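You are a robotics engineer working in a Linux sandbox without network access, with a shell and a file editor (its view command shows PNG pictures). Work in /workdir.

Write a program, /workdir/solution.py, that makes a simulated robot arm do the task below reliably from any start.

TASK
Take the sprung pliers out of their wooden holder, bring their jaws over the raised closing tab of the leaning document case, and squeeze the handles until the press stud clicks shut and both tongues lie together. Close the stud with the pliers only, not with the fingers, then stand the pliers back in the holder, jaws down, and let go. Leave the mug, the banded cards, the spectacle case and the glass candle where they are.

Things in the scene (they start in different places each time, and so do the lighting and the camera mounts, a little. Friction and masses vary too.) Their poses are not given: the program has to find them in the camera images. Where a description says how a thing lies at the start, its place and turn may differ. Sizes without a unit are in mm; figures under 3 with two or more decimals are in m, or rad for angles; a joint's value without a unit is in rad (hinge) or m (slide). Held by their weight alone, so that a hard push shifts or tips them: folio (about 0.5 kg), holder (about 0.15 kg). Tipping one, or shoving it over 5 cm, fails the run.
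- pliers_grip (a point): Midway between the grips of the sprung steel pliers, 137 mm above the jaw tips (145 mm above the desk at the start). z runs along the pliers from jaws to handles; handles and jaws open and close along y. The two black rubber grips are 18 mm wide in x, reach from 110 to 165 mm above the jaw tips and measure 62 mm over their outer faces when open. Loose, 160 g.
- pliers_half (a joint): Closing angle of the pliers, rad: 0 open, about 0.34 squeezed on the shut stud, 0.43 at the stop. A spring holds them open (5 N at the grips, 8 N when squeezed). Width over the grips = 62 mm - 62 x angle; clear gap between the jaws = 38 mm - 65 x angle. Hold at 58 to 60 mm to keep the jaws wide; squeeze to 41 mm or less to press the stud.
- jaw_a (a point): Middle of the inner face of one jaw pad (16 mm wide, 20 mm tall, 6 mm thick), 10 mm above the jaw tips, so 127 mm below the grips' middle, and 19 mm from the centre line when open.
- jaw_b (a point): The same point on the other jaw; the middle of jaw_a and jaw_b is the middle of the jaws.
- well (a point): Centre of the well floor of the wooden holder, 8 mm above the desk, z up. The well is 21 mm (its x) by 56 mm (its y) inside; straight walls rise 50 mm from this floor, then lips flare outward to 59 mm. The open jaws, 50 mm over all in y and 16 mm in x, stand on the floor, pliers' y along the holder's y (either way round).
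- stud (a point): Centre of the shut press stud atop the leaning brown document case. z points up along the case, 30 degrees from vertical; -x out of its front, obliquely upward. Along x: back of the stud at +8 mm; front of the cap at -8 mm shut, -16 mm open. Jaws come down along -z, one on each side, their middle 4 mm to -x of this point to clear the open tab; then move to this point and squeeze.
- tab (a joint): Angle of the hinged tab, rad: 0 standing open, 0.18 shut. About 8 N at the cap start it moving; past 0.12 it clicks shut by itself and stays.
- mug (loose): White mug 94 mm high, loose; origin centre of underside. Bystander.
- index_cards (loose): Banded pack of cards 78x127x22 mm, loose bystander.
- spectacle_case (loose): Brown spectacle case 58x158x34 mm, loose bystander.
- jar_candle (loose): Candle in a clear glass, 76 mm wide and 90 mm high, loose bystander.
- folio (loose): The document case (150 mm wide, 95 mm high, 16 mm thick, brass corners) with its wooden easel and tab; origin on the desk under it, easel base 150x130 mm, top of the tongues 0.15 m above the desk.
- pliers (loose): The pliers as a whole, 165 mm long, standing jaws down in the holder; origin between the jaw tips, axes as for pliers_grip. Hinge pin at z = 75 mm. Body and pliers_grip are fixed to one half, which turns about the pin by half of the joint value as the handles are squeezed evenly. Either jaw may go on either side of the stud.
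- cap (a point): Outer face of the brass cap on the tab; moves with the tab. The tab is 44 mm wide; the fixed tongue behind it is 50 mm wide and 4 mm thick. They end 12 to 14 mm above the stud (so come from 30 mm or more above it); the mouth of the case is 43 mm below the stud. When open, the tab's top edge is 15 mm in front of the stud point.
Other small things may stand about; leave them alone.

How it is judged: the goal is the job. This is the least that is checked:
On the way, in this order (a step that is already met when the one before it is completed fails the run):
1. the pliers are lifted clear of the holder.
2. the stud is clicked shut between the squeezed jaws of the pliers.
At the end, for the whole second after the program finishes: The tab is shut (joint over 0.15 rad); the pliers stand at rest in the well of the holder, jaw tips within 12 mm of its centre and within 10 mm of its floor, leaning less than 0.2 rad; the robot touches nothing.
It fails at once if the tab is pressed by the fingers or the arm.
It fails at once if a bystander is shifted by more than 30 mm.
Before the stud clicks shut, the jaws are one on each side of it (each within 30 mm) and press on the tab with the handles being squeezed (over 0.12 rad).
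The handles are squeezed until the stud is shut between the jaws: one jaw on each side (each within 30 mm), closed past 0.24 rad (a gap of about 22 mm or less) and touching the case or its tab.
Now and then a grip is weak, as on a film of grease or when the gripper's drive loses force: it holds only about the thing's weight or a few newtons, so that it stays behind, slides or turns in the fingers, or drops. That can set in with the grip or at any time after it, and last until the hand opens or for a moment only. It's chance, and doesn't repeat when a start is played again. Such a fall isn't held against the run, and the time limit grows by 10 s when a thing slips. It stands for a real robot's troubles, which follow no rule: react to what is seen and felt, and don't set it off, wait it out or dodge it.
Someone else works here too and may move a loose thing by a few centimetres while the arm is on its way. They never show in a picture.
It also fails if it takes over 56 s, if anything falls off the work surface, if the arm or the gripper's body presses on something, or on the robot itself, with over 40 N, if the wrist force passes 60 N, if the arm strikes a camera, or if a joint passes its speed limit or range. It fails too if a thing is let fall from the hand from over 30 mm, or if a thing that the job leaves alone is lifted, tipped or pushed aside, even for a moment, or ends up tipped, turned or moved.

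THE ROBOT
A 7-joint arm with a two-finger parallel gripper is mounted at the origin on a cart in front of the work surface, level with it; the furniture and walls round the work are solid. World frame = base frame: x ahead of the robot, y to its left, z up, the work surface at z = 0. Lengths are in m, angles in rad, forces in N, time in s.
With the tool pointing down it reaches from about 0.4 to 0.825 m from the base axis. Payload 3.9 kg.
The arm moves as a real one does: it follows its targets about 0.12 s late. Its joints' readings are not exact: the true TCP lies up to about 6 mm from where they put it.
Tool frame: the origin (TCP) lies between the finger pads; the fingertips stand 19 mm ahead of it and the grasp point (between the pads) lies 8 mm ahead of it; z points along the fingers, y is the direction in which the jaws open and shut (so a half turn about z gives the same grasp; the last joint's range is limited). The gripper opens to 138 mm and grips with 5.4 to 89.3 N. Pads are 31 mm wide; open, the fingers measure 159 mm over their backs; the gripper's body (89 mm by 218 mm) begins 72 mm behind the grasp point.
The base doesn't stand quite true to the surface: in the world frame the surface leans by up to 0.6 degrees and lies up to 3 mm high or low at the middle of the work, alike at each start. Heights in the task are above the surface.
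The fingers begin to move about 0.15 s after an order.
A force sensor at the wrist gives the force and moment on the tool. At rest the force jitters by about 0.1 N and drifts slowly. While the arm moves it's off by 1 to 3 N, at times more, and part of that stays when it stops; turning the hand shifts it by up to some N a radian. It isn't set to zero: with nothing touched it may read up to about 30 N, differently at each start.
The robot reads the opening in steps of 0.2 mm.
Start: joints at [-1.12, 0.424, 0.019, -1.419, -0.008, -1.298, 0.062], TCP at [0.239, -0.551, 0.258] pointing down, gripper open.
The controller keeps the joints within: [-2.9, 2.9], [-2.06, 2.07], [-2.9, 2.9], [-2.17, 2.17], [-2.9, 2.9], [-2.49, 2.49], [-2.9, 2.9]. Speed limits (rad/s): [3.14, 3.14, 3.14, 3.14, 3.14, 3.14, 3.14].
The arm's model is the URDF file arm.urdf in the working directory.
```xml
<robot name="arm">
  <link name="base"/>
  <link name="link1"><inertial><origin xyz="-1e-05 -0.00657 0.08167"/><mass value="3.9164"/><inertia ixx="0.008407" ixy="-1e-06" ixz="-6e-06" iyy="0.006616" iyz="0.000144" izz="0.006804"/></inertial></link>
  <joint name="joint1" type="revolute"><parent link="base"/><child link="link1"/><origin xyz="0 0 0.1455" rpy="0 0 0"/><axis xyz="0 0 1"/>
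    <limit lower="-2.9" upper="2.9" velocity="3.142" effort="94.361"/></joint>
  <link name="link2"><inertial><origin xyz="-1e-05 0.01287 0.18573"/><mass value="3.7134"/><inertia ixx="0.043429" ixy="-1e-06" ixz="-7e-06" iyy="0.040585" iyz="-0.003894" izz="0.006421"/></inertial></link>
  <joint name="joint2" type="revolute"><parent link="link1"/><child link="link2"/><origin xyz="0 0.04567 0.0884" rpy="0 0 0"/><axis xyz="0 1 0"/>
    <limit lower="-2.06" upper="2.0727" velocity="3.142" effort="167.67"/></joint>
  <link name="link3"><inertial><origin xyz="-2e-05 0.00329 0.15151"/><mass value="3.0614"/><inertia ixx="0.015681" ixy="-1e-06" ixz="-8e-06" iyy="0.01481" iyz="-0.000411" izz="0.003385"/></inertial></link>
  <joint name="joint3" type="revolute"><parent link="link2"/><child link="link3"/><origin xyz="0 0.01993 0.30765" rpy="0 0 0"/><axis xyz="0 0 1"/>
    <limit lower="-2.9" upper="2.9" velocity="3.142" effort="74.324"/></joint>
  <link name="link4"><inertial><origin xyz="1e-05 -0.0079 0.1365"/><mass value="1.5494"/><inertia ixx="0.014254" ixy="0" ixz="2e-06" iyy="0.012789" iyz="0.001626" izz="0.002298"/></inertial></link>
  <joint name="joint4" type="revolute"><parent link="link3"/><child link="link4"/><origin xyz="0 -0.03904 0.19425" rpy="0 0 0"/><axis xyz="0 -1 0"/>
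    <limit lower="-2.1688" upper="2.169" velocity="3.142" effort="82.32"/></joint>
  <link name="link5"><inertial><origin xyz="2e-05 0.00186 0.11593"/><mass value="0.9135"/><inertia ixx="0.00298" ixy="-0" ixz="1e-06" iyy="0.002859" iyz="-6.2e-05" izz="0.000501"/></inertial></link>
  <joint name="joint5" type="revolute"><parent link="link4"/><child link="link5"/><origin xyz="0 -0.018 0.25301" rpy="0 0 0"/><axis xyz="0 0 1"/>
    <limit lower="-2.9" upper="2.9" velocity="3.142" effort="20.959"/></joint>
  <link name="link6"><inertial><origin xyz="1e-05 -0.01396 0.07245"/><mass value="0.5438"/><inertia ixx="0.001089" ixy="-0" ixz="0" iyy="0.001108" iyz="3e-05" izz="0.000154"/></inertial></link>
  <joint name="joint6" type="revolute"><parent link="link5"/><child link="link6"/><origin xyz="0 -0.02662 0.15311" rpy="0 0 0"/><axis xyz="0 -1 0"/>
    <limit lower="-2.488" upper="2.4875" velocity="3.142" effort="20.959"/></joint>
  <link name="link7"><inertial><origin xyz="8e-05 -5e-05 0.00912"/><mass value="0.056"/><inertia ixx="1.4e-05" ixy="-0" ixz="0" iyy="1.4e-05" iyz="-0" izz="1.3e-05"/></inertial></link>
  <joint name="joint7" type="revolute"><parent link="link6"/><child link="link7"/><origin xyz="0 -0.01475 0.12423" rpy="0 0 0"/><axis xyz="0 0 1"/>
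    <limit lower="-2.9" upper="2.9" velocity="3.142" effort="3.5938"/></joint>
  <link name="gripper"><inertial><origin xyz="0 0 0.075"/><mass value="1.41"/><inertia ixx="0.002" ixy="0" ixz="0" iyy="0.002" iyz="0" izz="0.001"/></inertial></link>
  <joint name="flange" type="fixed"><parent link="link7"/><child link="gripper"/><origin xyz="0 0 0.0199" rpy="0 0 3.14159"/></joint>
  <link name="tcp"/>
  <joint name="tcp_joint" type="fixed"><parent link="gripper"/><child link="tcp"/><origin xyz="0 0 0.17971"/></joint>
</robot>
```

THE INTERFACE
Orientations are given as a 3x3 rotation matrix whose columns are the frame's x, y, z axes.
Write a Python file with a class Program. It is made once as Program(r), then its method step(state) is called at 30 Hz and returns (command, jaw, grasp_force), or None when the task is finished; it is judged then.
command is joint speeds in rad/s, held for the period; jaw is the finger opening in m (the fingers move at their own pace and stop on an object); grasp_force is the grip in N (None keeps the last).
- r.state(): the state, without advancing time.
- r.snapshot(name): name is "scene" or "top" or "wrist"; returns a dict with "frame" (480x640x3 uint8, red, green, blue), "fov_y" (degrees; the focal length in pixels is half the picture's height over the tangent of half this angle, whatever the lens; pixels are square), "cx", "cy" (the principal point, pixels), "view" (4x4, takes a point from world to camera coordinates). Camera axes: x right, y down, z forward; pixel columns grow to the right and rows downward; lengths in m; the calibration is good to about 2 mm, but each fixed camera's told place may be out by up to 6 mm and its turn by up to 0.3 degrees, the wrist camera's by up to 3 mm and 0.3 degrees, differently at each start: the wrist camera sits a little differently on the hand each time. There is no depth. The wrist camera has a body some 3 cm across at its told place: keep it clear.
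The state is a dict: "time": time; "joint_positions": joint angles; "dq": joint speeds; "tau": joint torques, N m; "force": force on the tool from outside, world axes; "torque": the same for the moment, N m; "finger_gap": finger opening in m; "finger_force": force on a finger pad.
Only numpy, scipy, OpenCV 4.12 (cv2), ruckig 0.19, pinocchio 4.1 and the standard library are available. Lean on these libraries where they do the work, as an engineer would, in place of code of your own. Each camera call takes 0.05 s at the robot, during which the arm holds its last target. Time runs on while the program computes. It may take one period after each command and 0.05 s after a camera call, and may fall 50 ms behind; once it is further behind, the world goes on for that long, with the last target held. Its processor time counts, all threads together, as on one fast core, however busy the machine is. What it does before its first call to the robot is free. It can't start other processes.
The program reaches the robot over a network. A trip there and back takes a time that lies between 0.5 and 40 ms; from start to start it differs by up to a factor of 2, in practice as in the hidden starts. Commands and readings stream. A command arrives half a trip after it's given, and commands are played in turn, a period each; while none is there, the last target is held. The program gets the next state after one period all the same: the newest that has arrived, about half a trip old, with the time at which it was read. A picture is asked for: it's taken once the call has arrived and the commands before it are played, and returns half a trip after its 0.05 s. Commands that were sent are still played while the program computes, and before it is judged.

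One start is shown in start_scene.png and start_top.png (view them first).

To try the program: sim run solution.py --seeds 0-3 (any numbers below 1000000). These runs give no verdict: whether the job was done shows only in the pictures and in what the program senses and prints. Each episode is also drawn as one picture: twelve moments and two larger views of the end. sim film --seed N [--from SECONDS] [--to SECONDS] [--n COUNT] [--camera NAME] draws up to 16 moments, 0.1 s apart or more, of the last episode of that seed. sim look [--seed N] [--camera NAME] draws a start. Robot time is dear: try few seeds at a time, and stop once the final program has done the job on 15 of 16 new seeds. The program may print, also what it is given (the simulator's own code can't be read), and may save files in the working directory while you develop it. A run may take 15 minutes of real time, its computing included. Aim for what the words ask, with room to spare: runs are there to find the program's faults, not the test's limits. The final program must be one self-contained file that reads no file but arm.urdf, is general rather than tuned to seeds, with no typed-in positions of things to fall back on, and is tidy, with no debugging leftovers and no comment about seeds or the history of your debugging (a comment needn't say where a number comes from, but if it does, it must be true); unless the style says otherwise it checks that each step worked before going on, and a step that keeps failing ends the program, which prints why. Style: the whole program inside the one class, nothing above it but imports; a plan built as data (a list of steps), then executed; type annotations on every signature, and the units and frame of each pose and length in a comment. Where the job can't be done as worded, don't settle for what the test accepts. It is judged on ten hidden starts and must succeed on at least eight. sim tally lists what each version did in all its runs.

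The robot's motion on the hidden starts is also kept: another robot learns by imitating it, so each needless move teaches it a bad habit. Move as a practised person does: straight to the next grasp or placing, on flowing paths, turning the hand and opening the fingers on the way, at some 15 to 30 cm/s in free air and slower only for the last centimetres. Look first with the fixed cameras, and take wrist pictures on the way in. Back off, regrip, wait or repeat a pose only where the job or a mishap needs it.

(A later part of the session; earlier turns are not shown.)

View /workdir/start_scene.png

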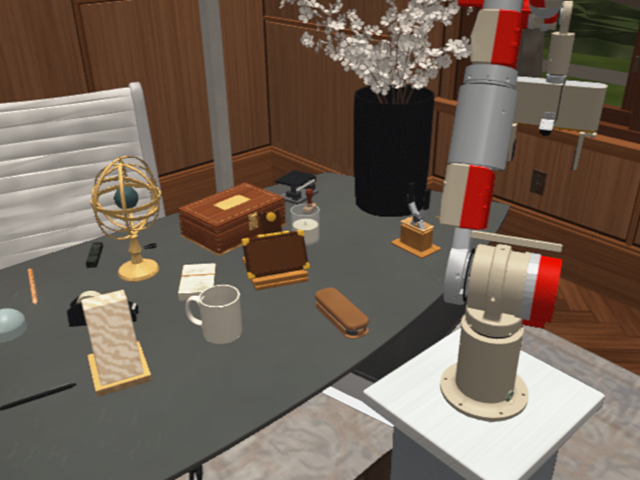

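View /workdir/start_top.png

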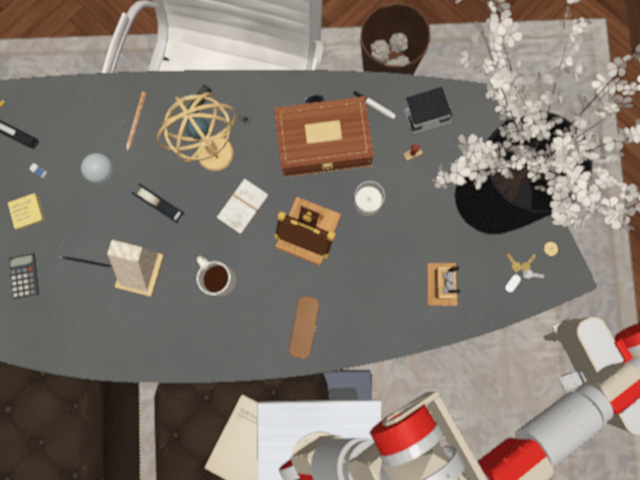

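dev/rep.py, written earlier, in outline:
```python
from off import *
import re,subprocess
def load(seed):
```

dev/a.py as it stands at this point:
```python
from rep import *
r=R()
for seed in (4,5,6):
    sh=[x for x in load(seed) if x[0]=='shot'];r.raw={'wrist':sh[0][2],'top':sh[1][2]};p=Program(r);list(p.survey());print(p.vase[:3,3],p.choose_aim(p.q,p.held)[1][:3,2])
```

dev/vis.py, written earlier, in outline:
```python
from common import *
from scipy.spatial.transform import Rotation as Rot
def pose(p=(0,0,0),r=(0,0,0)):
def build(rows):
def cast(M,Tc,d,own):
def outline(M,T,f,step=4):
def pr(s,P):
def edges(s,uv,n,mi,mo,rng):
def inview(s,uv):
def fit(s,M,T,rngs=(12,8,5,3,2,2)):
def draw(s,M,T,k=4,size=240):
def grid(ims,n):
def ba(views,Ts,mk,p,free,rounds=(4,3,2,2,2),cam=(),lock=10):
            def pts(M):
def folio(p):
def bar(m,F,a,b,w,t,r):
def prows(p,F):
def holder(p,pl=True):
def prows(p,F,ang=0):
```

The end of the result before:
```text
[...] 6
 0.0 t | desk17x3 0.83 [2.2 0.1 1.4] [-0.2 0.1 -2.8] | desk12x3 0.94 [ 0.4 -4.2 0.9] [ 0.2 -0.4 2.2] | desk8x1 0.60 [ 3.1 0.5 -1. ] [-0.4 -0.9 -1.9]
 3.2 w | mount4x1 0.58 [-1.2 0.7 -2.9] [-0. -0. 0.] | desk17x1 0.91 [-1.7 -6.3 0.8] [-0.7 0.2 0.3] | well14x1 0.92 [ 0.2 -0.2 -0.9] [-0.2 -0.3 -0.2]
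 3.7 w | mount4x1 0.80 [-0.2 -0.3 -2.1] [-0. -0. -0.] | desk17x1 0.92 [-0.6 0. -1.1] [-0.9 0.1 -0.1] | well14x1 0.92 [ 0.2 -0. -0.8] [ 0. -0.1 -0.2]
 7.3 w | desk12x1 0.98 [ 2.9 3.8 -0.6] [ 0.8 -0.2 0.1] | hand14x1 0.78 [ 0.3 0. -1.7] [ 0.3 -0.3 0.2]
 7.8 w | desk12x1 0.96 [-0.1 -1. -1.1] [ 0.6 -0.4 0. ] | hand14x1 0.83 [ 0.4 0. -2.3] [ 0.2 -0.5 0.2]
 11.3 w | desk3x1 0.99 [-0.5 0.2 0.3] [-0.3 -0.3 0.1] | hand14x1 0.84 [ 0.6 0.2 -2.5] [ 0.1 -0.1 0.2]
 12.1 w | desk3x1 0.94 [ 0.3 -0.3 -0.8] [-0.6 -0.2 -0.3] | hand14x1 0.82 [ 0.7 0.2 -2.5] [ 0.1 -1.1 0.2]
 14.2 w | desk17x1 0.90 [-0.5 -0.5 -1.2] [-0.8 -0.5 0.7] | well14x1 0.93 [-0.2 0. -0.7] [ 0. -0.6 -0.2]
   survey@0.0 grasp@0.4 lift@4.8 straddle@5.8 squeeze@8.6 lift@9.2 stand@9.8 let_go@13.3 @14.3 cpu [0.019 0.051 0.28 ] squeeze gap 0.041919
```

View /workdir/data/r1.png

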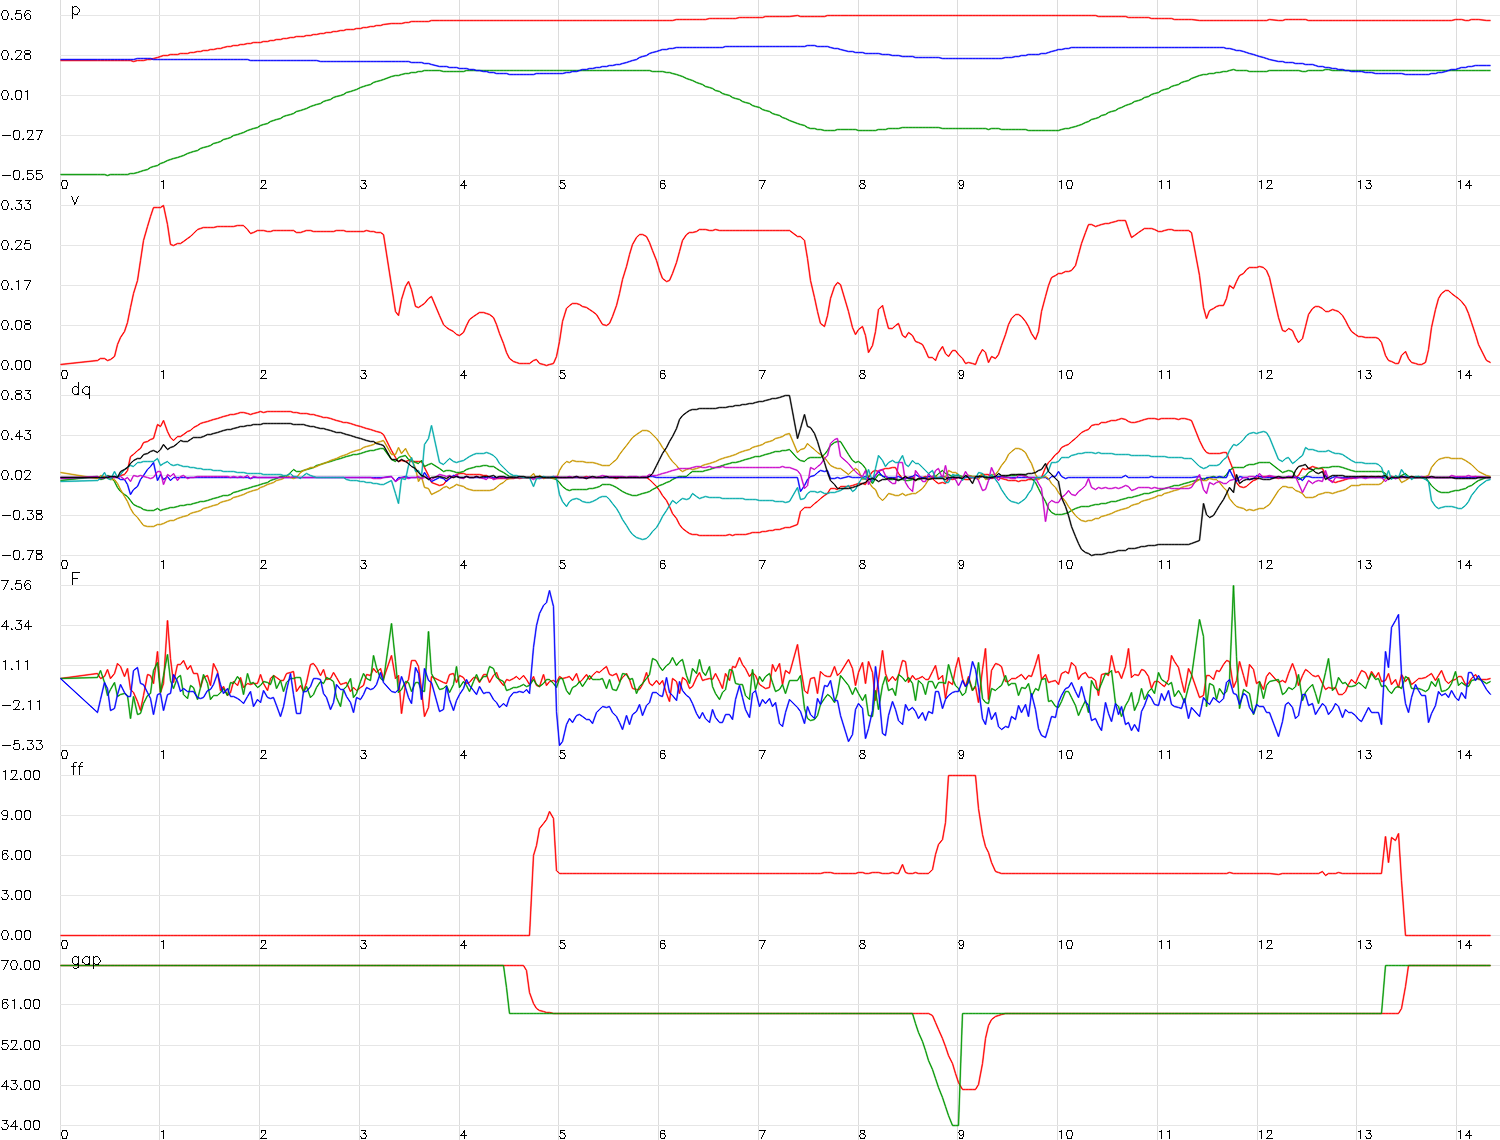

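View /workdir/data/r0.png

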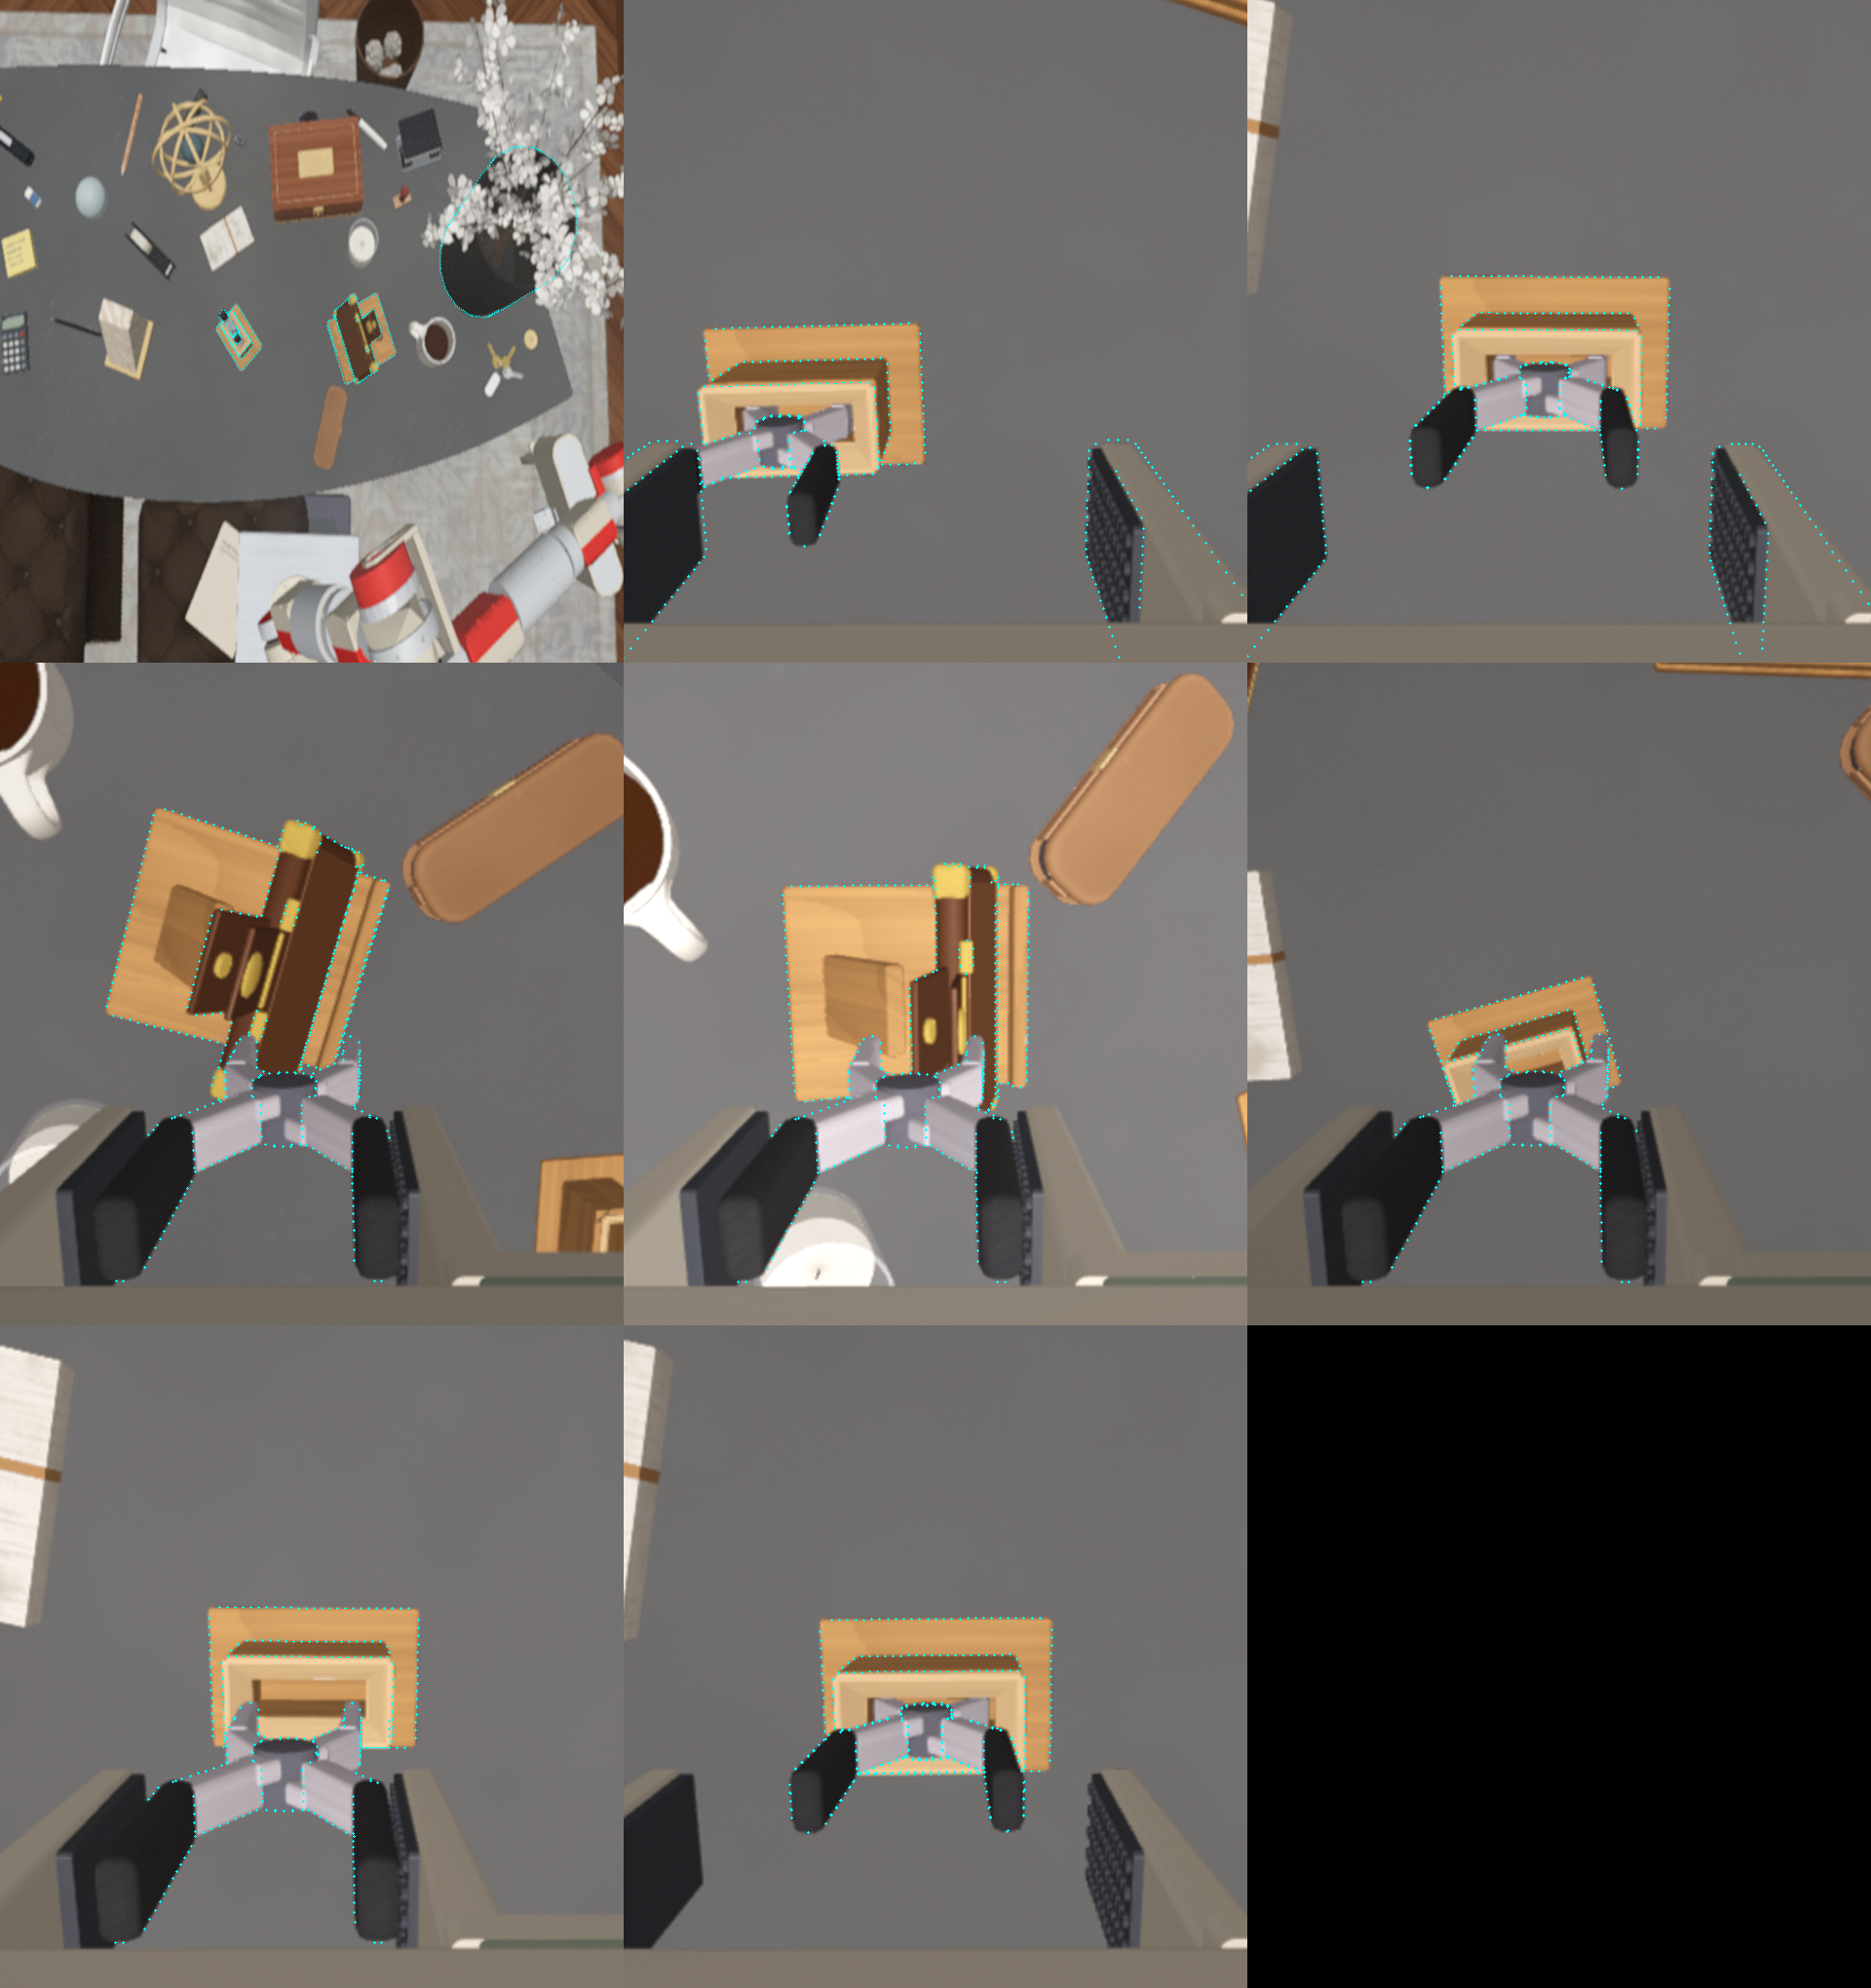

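```bash
cd /workdir; cat > dev/a.py <<'E'
from rep import *
ims=[]
for seed,ii in((46,(5,12)),(43,(5,13))):
    sh=[x for x in load(seed) if x[0]=='shot'];ims+=[sh[i][2]['frame'][130:290,220:380] for i in ii]
save('data/m0.png',grid(ims,4),3)
p=Program(R())
for seed in (6,27,43,46):
    L=load(seed);case=None;held=None;n=0;print(seed)
    for x in L:
        if x[0]=='fit' and len(x[1][0])==12 and x[6]>.7:case=x[5]
        if x[0]=='fit' and x[3]==p.IN_HAND:held=np.linalg.inv(x[8])@x[5]
        if x[0]=='shot' and held is not None:print('  shot')
        if x[0]=='st' and x[4] in('straddle','squeeze') and held is not None:
            J=(np.linalg.inv(case@p.stud)@fk(x[1]['joint_positions'])@held@[0,0,-.127,1])[:3]*1e3;n+=1
            if n%3==0:print('  ',round(x[1]['time'],2),J.round(1),round(x[1]['finger_force'],1),round(x[1]['finger_gap']*1e3,1))
        if x[0]=='st' and x[4]=='stand':break
E
python3 dev/a.py
cat > dev/b.py <<'E'
import rep,off
from vis import *
p=pickle.load(open('data/hp.pkl','rb'));p.update(p0=-29,p0l=-29,ptl=3,pt=3);V=[];Ts=[];free='pt p0 p0l ptl p1 ft fw hw f1 pi pil'.split()
for seed in (4,5,6,27,43,46):
    L=rep.load(seed);sh=[x for x in L if x[0]=='shot'];CAM=np.linalg.inv(sh[0][2]['view']@fk(sh[0][3]['joint_positions']))
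    h=sum(((np.linalg.inv(x[2])@x[5])[:3,3] for x in L if x[0]=='fit' and len(x[1][0])==4 and x[6]>.4))*1e3
    for k,v in zip('xyz',h):p[k+str(seed)]=v;free.append(k+str(seed))
    for x in [sh[0],sh[2]]+[x for x in sh[3:] if x[3]['finger_gap']>.09][:2]:
        s=dict(x[2],name='wrist');s['mk']=lambda p,g=x[3]['finger_gap'],n=str(seed):build(hrows(p,pose(np.array([p[k+n] for k in 'xyz'])/1e3),g));V.append(s);Ts.append(np.linalg.inv(CAM))
p=ba(V,Ts,None,p,free,rounds=(4,3,3,2,2,2),lock=1e12)
save('data/m1.png',grid([draw(s,s['mk'](p),T,4,460)[800:1400] for s,T in list(zip(V,Ts))[-4:-1]],1))
E
python3 dev/b.py | tail -c 520
```

View /workdir/data/m0.png

View /workdir/data/m1.png

```text
6
   7.46 [-36.2   2.   67.2] 4.6 59.2
   7.56 [-21.3  -5.6  77. ] 4.6 59.2
   7.66 [-14.1  -6.4  78.4] 4.7 59.2
   7.76 [-12.8  -2.7  67.5] 4.6 59.2
  shot
   7.91 [-10.2   1.9  45.9] 4.6 59.2
   8.01 [-8.  -0.4 40.3] 4.7 59.2
   8.11 [-4.5 -2.7 35.6] 4.6 59.2
   8.21 [-6.9 -2.  31. ] 4.7 59.2
   8.31 [-9.6  1.4 20.6] 4.6 59.2
   8.41 [-10.5   3.2  13.1] 4.6 59.2
   8.51 [-10.2   3.4   7.5] 4.6 59.2
   8.61 [-7.6  1.2  3. ] 4.6 59.2
   8.71 [-6.1  0.2 -0.1] 4.6 59.2
   8.81 [-5.2  1.4  0.2] 6.8 55.4
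   8.91 [-3.7  0.5 -1.3] 22.1 49.6
   9.01 [-0.5  0.9  0.4] 14.9 43.5
   9.11 [-0.2  0.5  0.3] 29.8 41.9
   9.21 [0.1 0.1 0.2] 9.5 43.0
27
   5.56 [ 29.9  22.4 100.9] 4.5 59.0
   5.66 [22.4 20.2 96.9] 4.5 59.0
   5.76 [17.3 19.  95.3] 4.6 59.0
   5.86 [ 8.7 10.8 87.3] 4.5 59.0
   5.96 [ 2.6  4.3 82.2] 4.6 59.0
   6.06 [-2.3  1.7 76.2] 4.6 59.0
   6.16 [-6.4  4.  65.2] 4.6 59.0
  shot
   6.26 [-3.1  0.9 51.9] 4.6 59.0
   6.41 [ 1.6 -3.5 39. ] 4.6 59.0
   6.51 [ 4.2 -6.1 35. ] 4.6 59.0
   6.61 [ 0.5 -6.  31.5] 4.6 59.0
   6.71 [-2.1 -3.2 23.7] 4.6 59.0
   6.81 [-6.6  1.6 15.7] 4.6 59.0
   6.91 [-10.7   4.6   8.5] 5.2 59.0
   7.01 [-10.1   4.2   3.8] 4.6 59.0
   7.11 [-8.1  2.4  0.1] 4.6 59.0
   7.21 [-6.1  2.8  0.1] 6.2 57.1
   7.31 [-5.   1.  -1.8] 9.1 51.7
   7.41 [-1.3  1.2 -0.2] 14.2 45.5
   7.51 [0.7 0.5 0.3] 29.6 41.0
   7.61 [0.9 0.8 0.3] 29.6 41.0
43
   5.14 [-28.7 -28.8  70.8] 4.6 59.0
   5.24 [-24.6 -13.3  74.8] 4.6 59.0
   5.34 [-23.4  -0.6  73.2] 4.6 59.0
   5.44 [-18.8   1.   65.9] 4.6 59.0
  shot
   5.59 [-10.6   1.9  48.3] 4.6 59.2
   5.69 [-8.8 -1.2 42.8] 4.6 59.2
   5.79 [-5.9 -4.2 36.8] 4.6 59.2
   5.89 [-6.2 -7.6 33.8] 4.7 59.2
   5.99 [-7.  -3.1 22.4] 4.6 59.2
   6.09 [-7.5 -0.4 15.2] 4.6 59.2
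   6.19 [-8.3  2.3  8.4] 4.6 59.2
   6.29 [-9.2  4.9  2.2] 5.2 59.2
   6.39 [-7.5  3.9 -0.2] 4.6 59.2
   6.49 [-5.3  2.7  0.4] 6.7 55.4
   6.59 [-3.  -0.  -1.3] 25.5 49.8
   6.69 [-0.1 -0.1  0.8] 26.0 43.6
   6.79 [-0.3 -1.5  0.6] 30.0 43.0
   6.89 [-0.3 -1.7  0.6] 30.1 43.0
   6.99 [-0.3 -1.5  0.5] 30.2 43.0
   7.09 [-0.3 -1.6  0.5] 30.3 43.0
   7.19 [-0.3 -1.6  0.5] 30.3 43.0
   7.29 [-0.3 -1.6  0.5] 30.3 43.0
   7.39 [-0.3 -1.6  0.5] 30.3 43.0
   7.49 [-0.3 -1.6  0.5] 30.3 43.0
   7.59 [-0.3 -1.6  0.5] 30.3 43.0
46
   5.75 [-29.1 -32.7  69.3] 4.6 59.0
   5.85 [-22.6 -17.7  74.8] 4.6 59.0
   5.95 [-19.   -5.8  74.2] 4.6 59.0
   6.05 [-15.2  -3.   66.5] 4.6 59.0
  shot
   6.2 [-8.2 -2.7 46.5] 4.5 59.2
   6.3 [-7.9 -4.9 40.8] 4.6 59.2
   6.4 [-6.4 -7.8 35.2] 4.5 59.2
   6.5 [-8.4 -7.  33.2] 4.7 59.2
   6.6 [-7.4 -2.4 21.5] 4.6 59.2
   6.7 [-8.1  1.6 14.3] 4.6 59.2
   6.8 [-8.9  5.4  8.4] 4.6 59.2
   6.9 [-7.4  3.5  3.5] 4.6 59.2
   7.0 [-5.8  1.9  0.7] 4.6 59.2
   7.1 [-4.3  1.1  1.1] 6.7 55.4
   7.2 [-2.6  0.8 -0.2] 25.5 49.6
   7.3 [0.3 0.7 1.3] 26.1 43.6
   7.4 [-0.7 -1.5  0.4] 30.0 43.0
   7.5 [-0.6 -2.   0.4] 30.1 43.0
   7.6 [-0.6 -1.8  0.2] 30.1 43.0
   7.7 [-0.5 -1.6 -0. ] 30.2 43.0
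   7.8 [-0.5 -1.6 -0.1] 30.2 43.0
   7.9 [-0.5 -1.6 -0.2] 30.2 43.0
   8.0 [-0.5 -1.6 -0.2] 30.2 43.0
   8.1 [-0.3 -1.5 -0.1] 30.2 43.0
   8.2 [-0.2 -1.3 -0.2] 30.3 43.0
0, 'at': 9.0, 'jw': 15.0, 'jy': 22.0, 'jt': 6.0, 'pd': 20.0, 'pw': 20.0, 'ang': 0.0, 'jz': 44.0, 'pt': 2.7, 'pi': -0.1, 'p0': -29.3, 'p1': 18.8, 'hw': 28.3, 'ft': 8.3, 'f1': 20.4, 'fw': 29.5, 'hx': -1.8, 'hy': -2.6, 'hz': -2.6, 'hrx': 0.0, 'hry': 0.0, 'hrz': 0.0, 'p0l': -29.6, 'ptl': 2.9, 'pil': -0.6, 'x4': 0.4, 'y4': -0.3, 'z4': -1.1, 'x5': 2.2, 'y5': 0.3, 'z5': -1.9, 'x6': -0.4, 'y6': 0.5, 'z6': -5.5, 'x27': 0.1, 'y27': 1.5, 'z27': -2.1, 'x43': 2.1, 'y43': -0.4, 'z43': -3.7, 'x46': 1.8, 'y46': -0.6, 'z46': -3.7}
```

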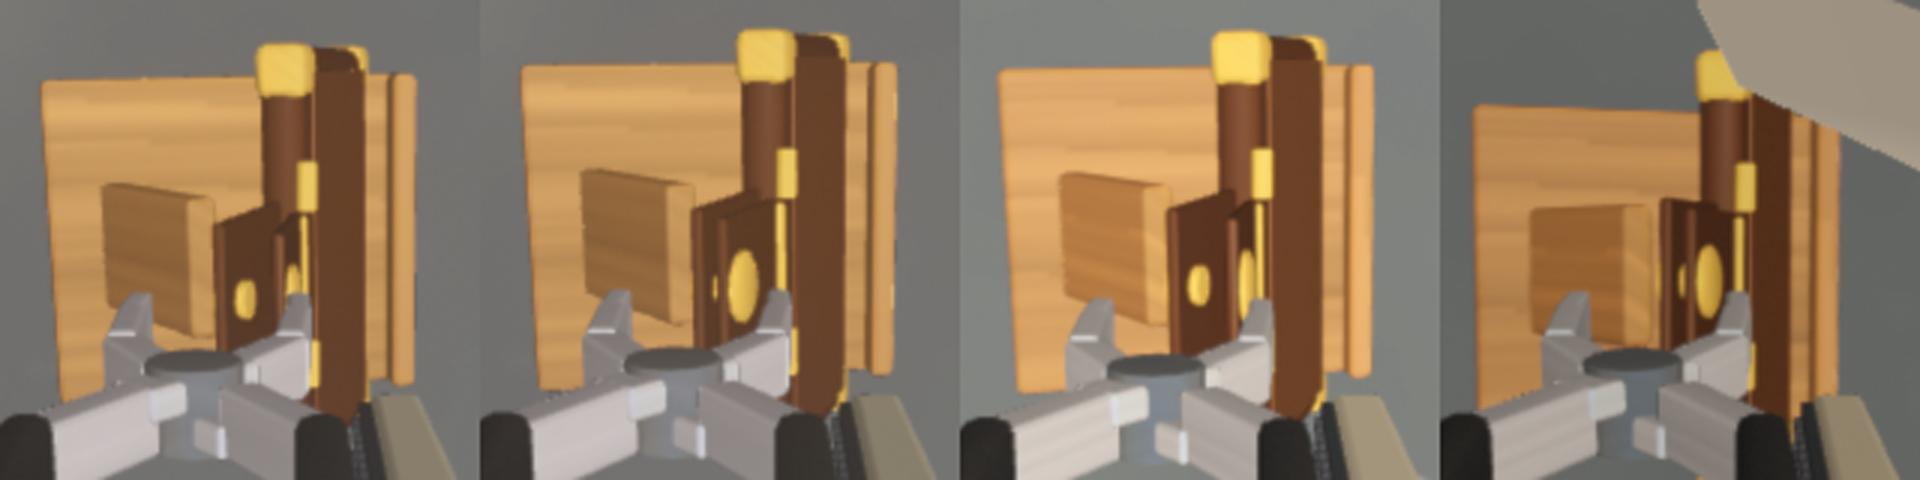

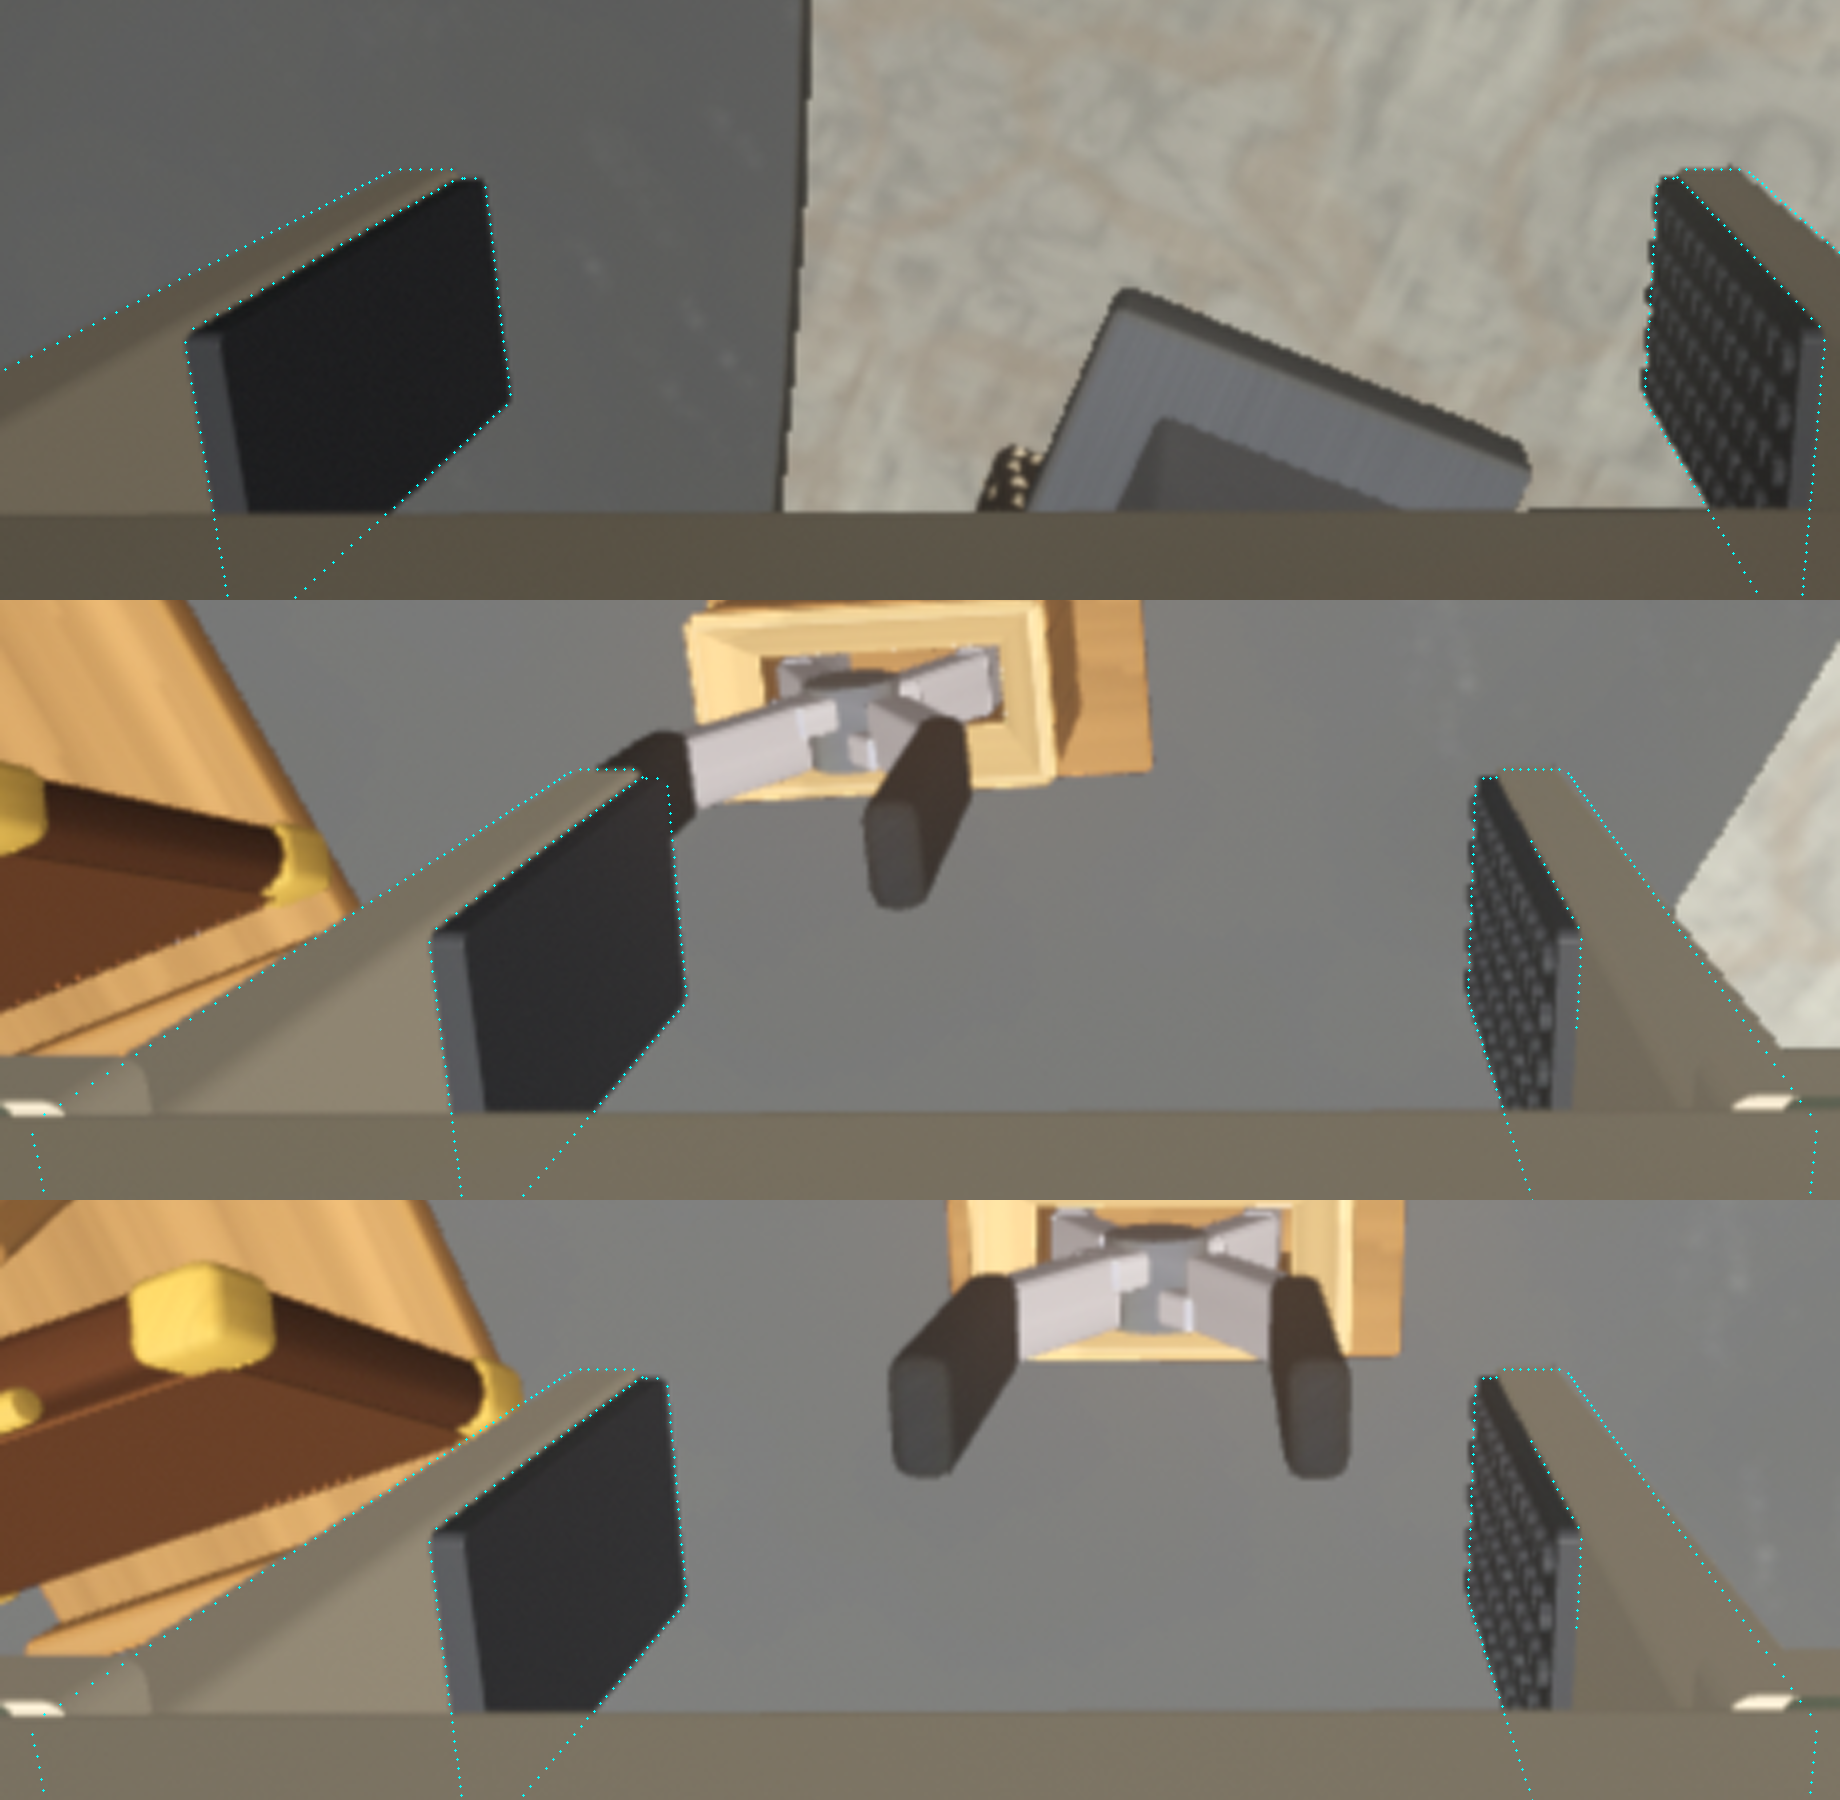

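```bash
cd /workdir; cat > dev/trk.py <<'E'
from rep import *
p=Program(R());P=[]
for seed in sys.argv[1:]:
    L=load(seed);S=[x for x in L if x[0]=='st'];t=np.array([x[1]['time'] for x in S]);q=np.array([x[1]['joint_positions'] for x in S]);c=np.array([x[2] for x in S])
    i=[x[4] for x in S].index('squeeze');t0=t[i]-2.2;m=(t>t0)&(t<t0+3)
    tt=np.c_[t,t+1/30-1e-4].ravel();cc=np.stack([np.r_[c[:1],c[:-1]],c],1).reshape(-1,7);tt=np.maximum.accumulate(tt)
    cd=np.array([np.mean([np.interp(t-d,tt,cc[:,j]) for d in(.06,.11,.16)],0) for j in range(7)]).T
    case=[x[5] for x in L if x[0]=='fit' and len(x[1][0])==12 and x[6]>.7][-1];held=[np.linalg.inv(x[8])@x[5] for x in L if x[0]=='fit' and x[3]==p.IN_HAND][1]
    J=lambda Q:np.array([(np.linalg.inv(case@p.stud)@fk(a)@held@[0,0,-.127,1])[:3]*1e3 for a in Q])
    plot(f'data/k{len(P)}.png',t[m],[('err',1e3*(q-cd)[m]),('v',(np.gradient(c,axis=0)*30)[m]),('tau',np.array([x[1]['tau'] for x in S])[m]-S[i][1]['tau']),('jaw',np.c_[J(q[m]),J(cd[m])].clip(-20,40))],900,260);P.append(cv2.imread(f'data/k{len(P)}.png'))
cv2.imwrite('data/m.png',np.hstack(P))
E
python3 dev/trk.py 27 6
```

View /workdir/data/m.png

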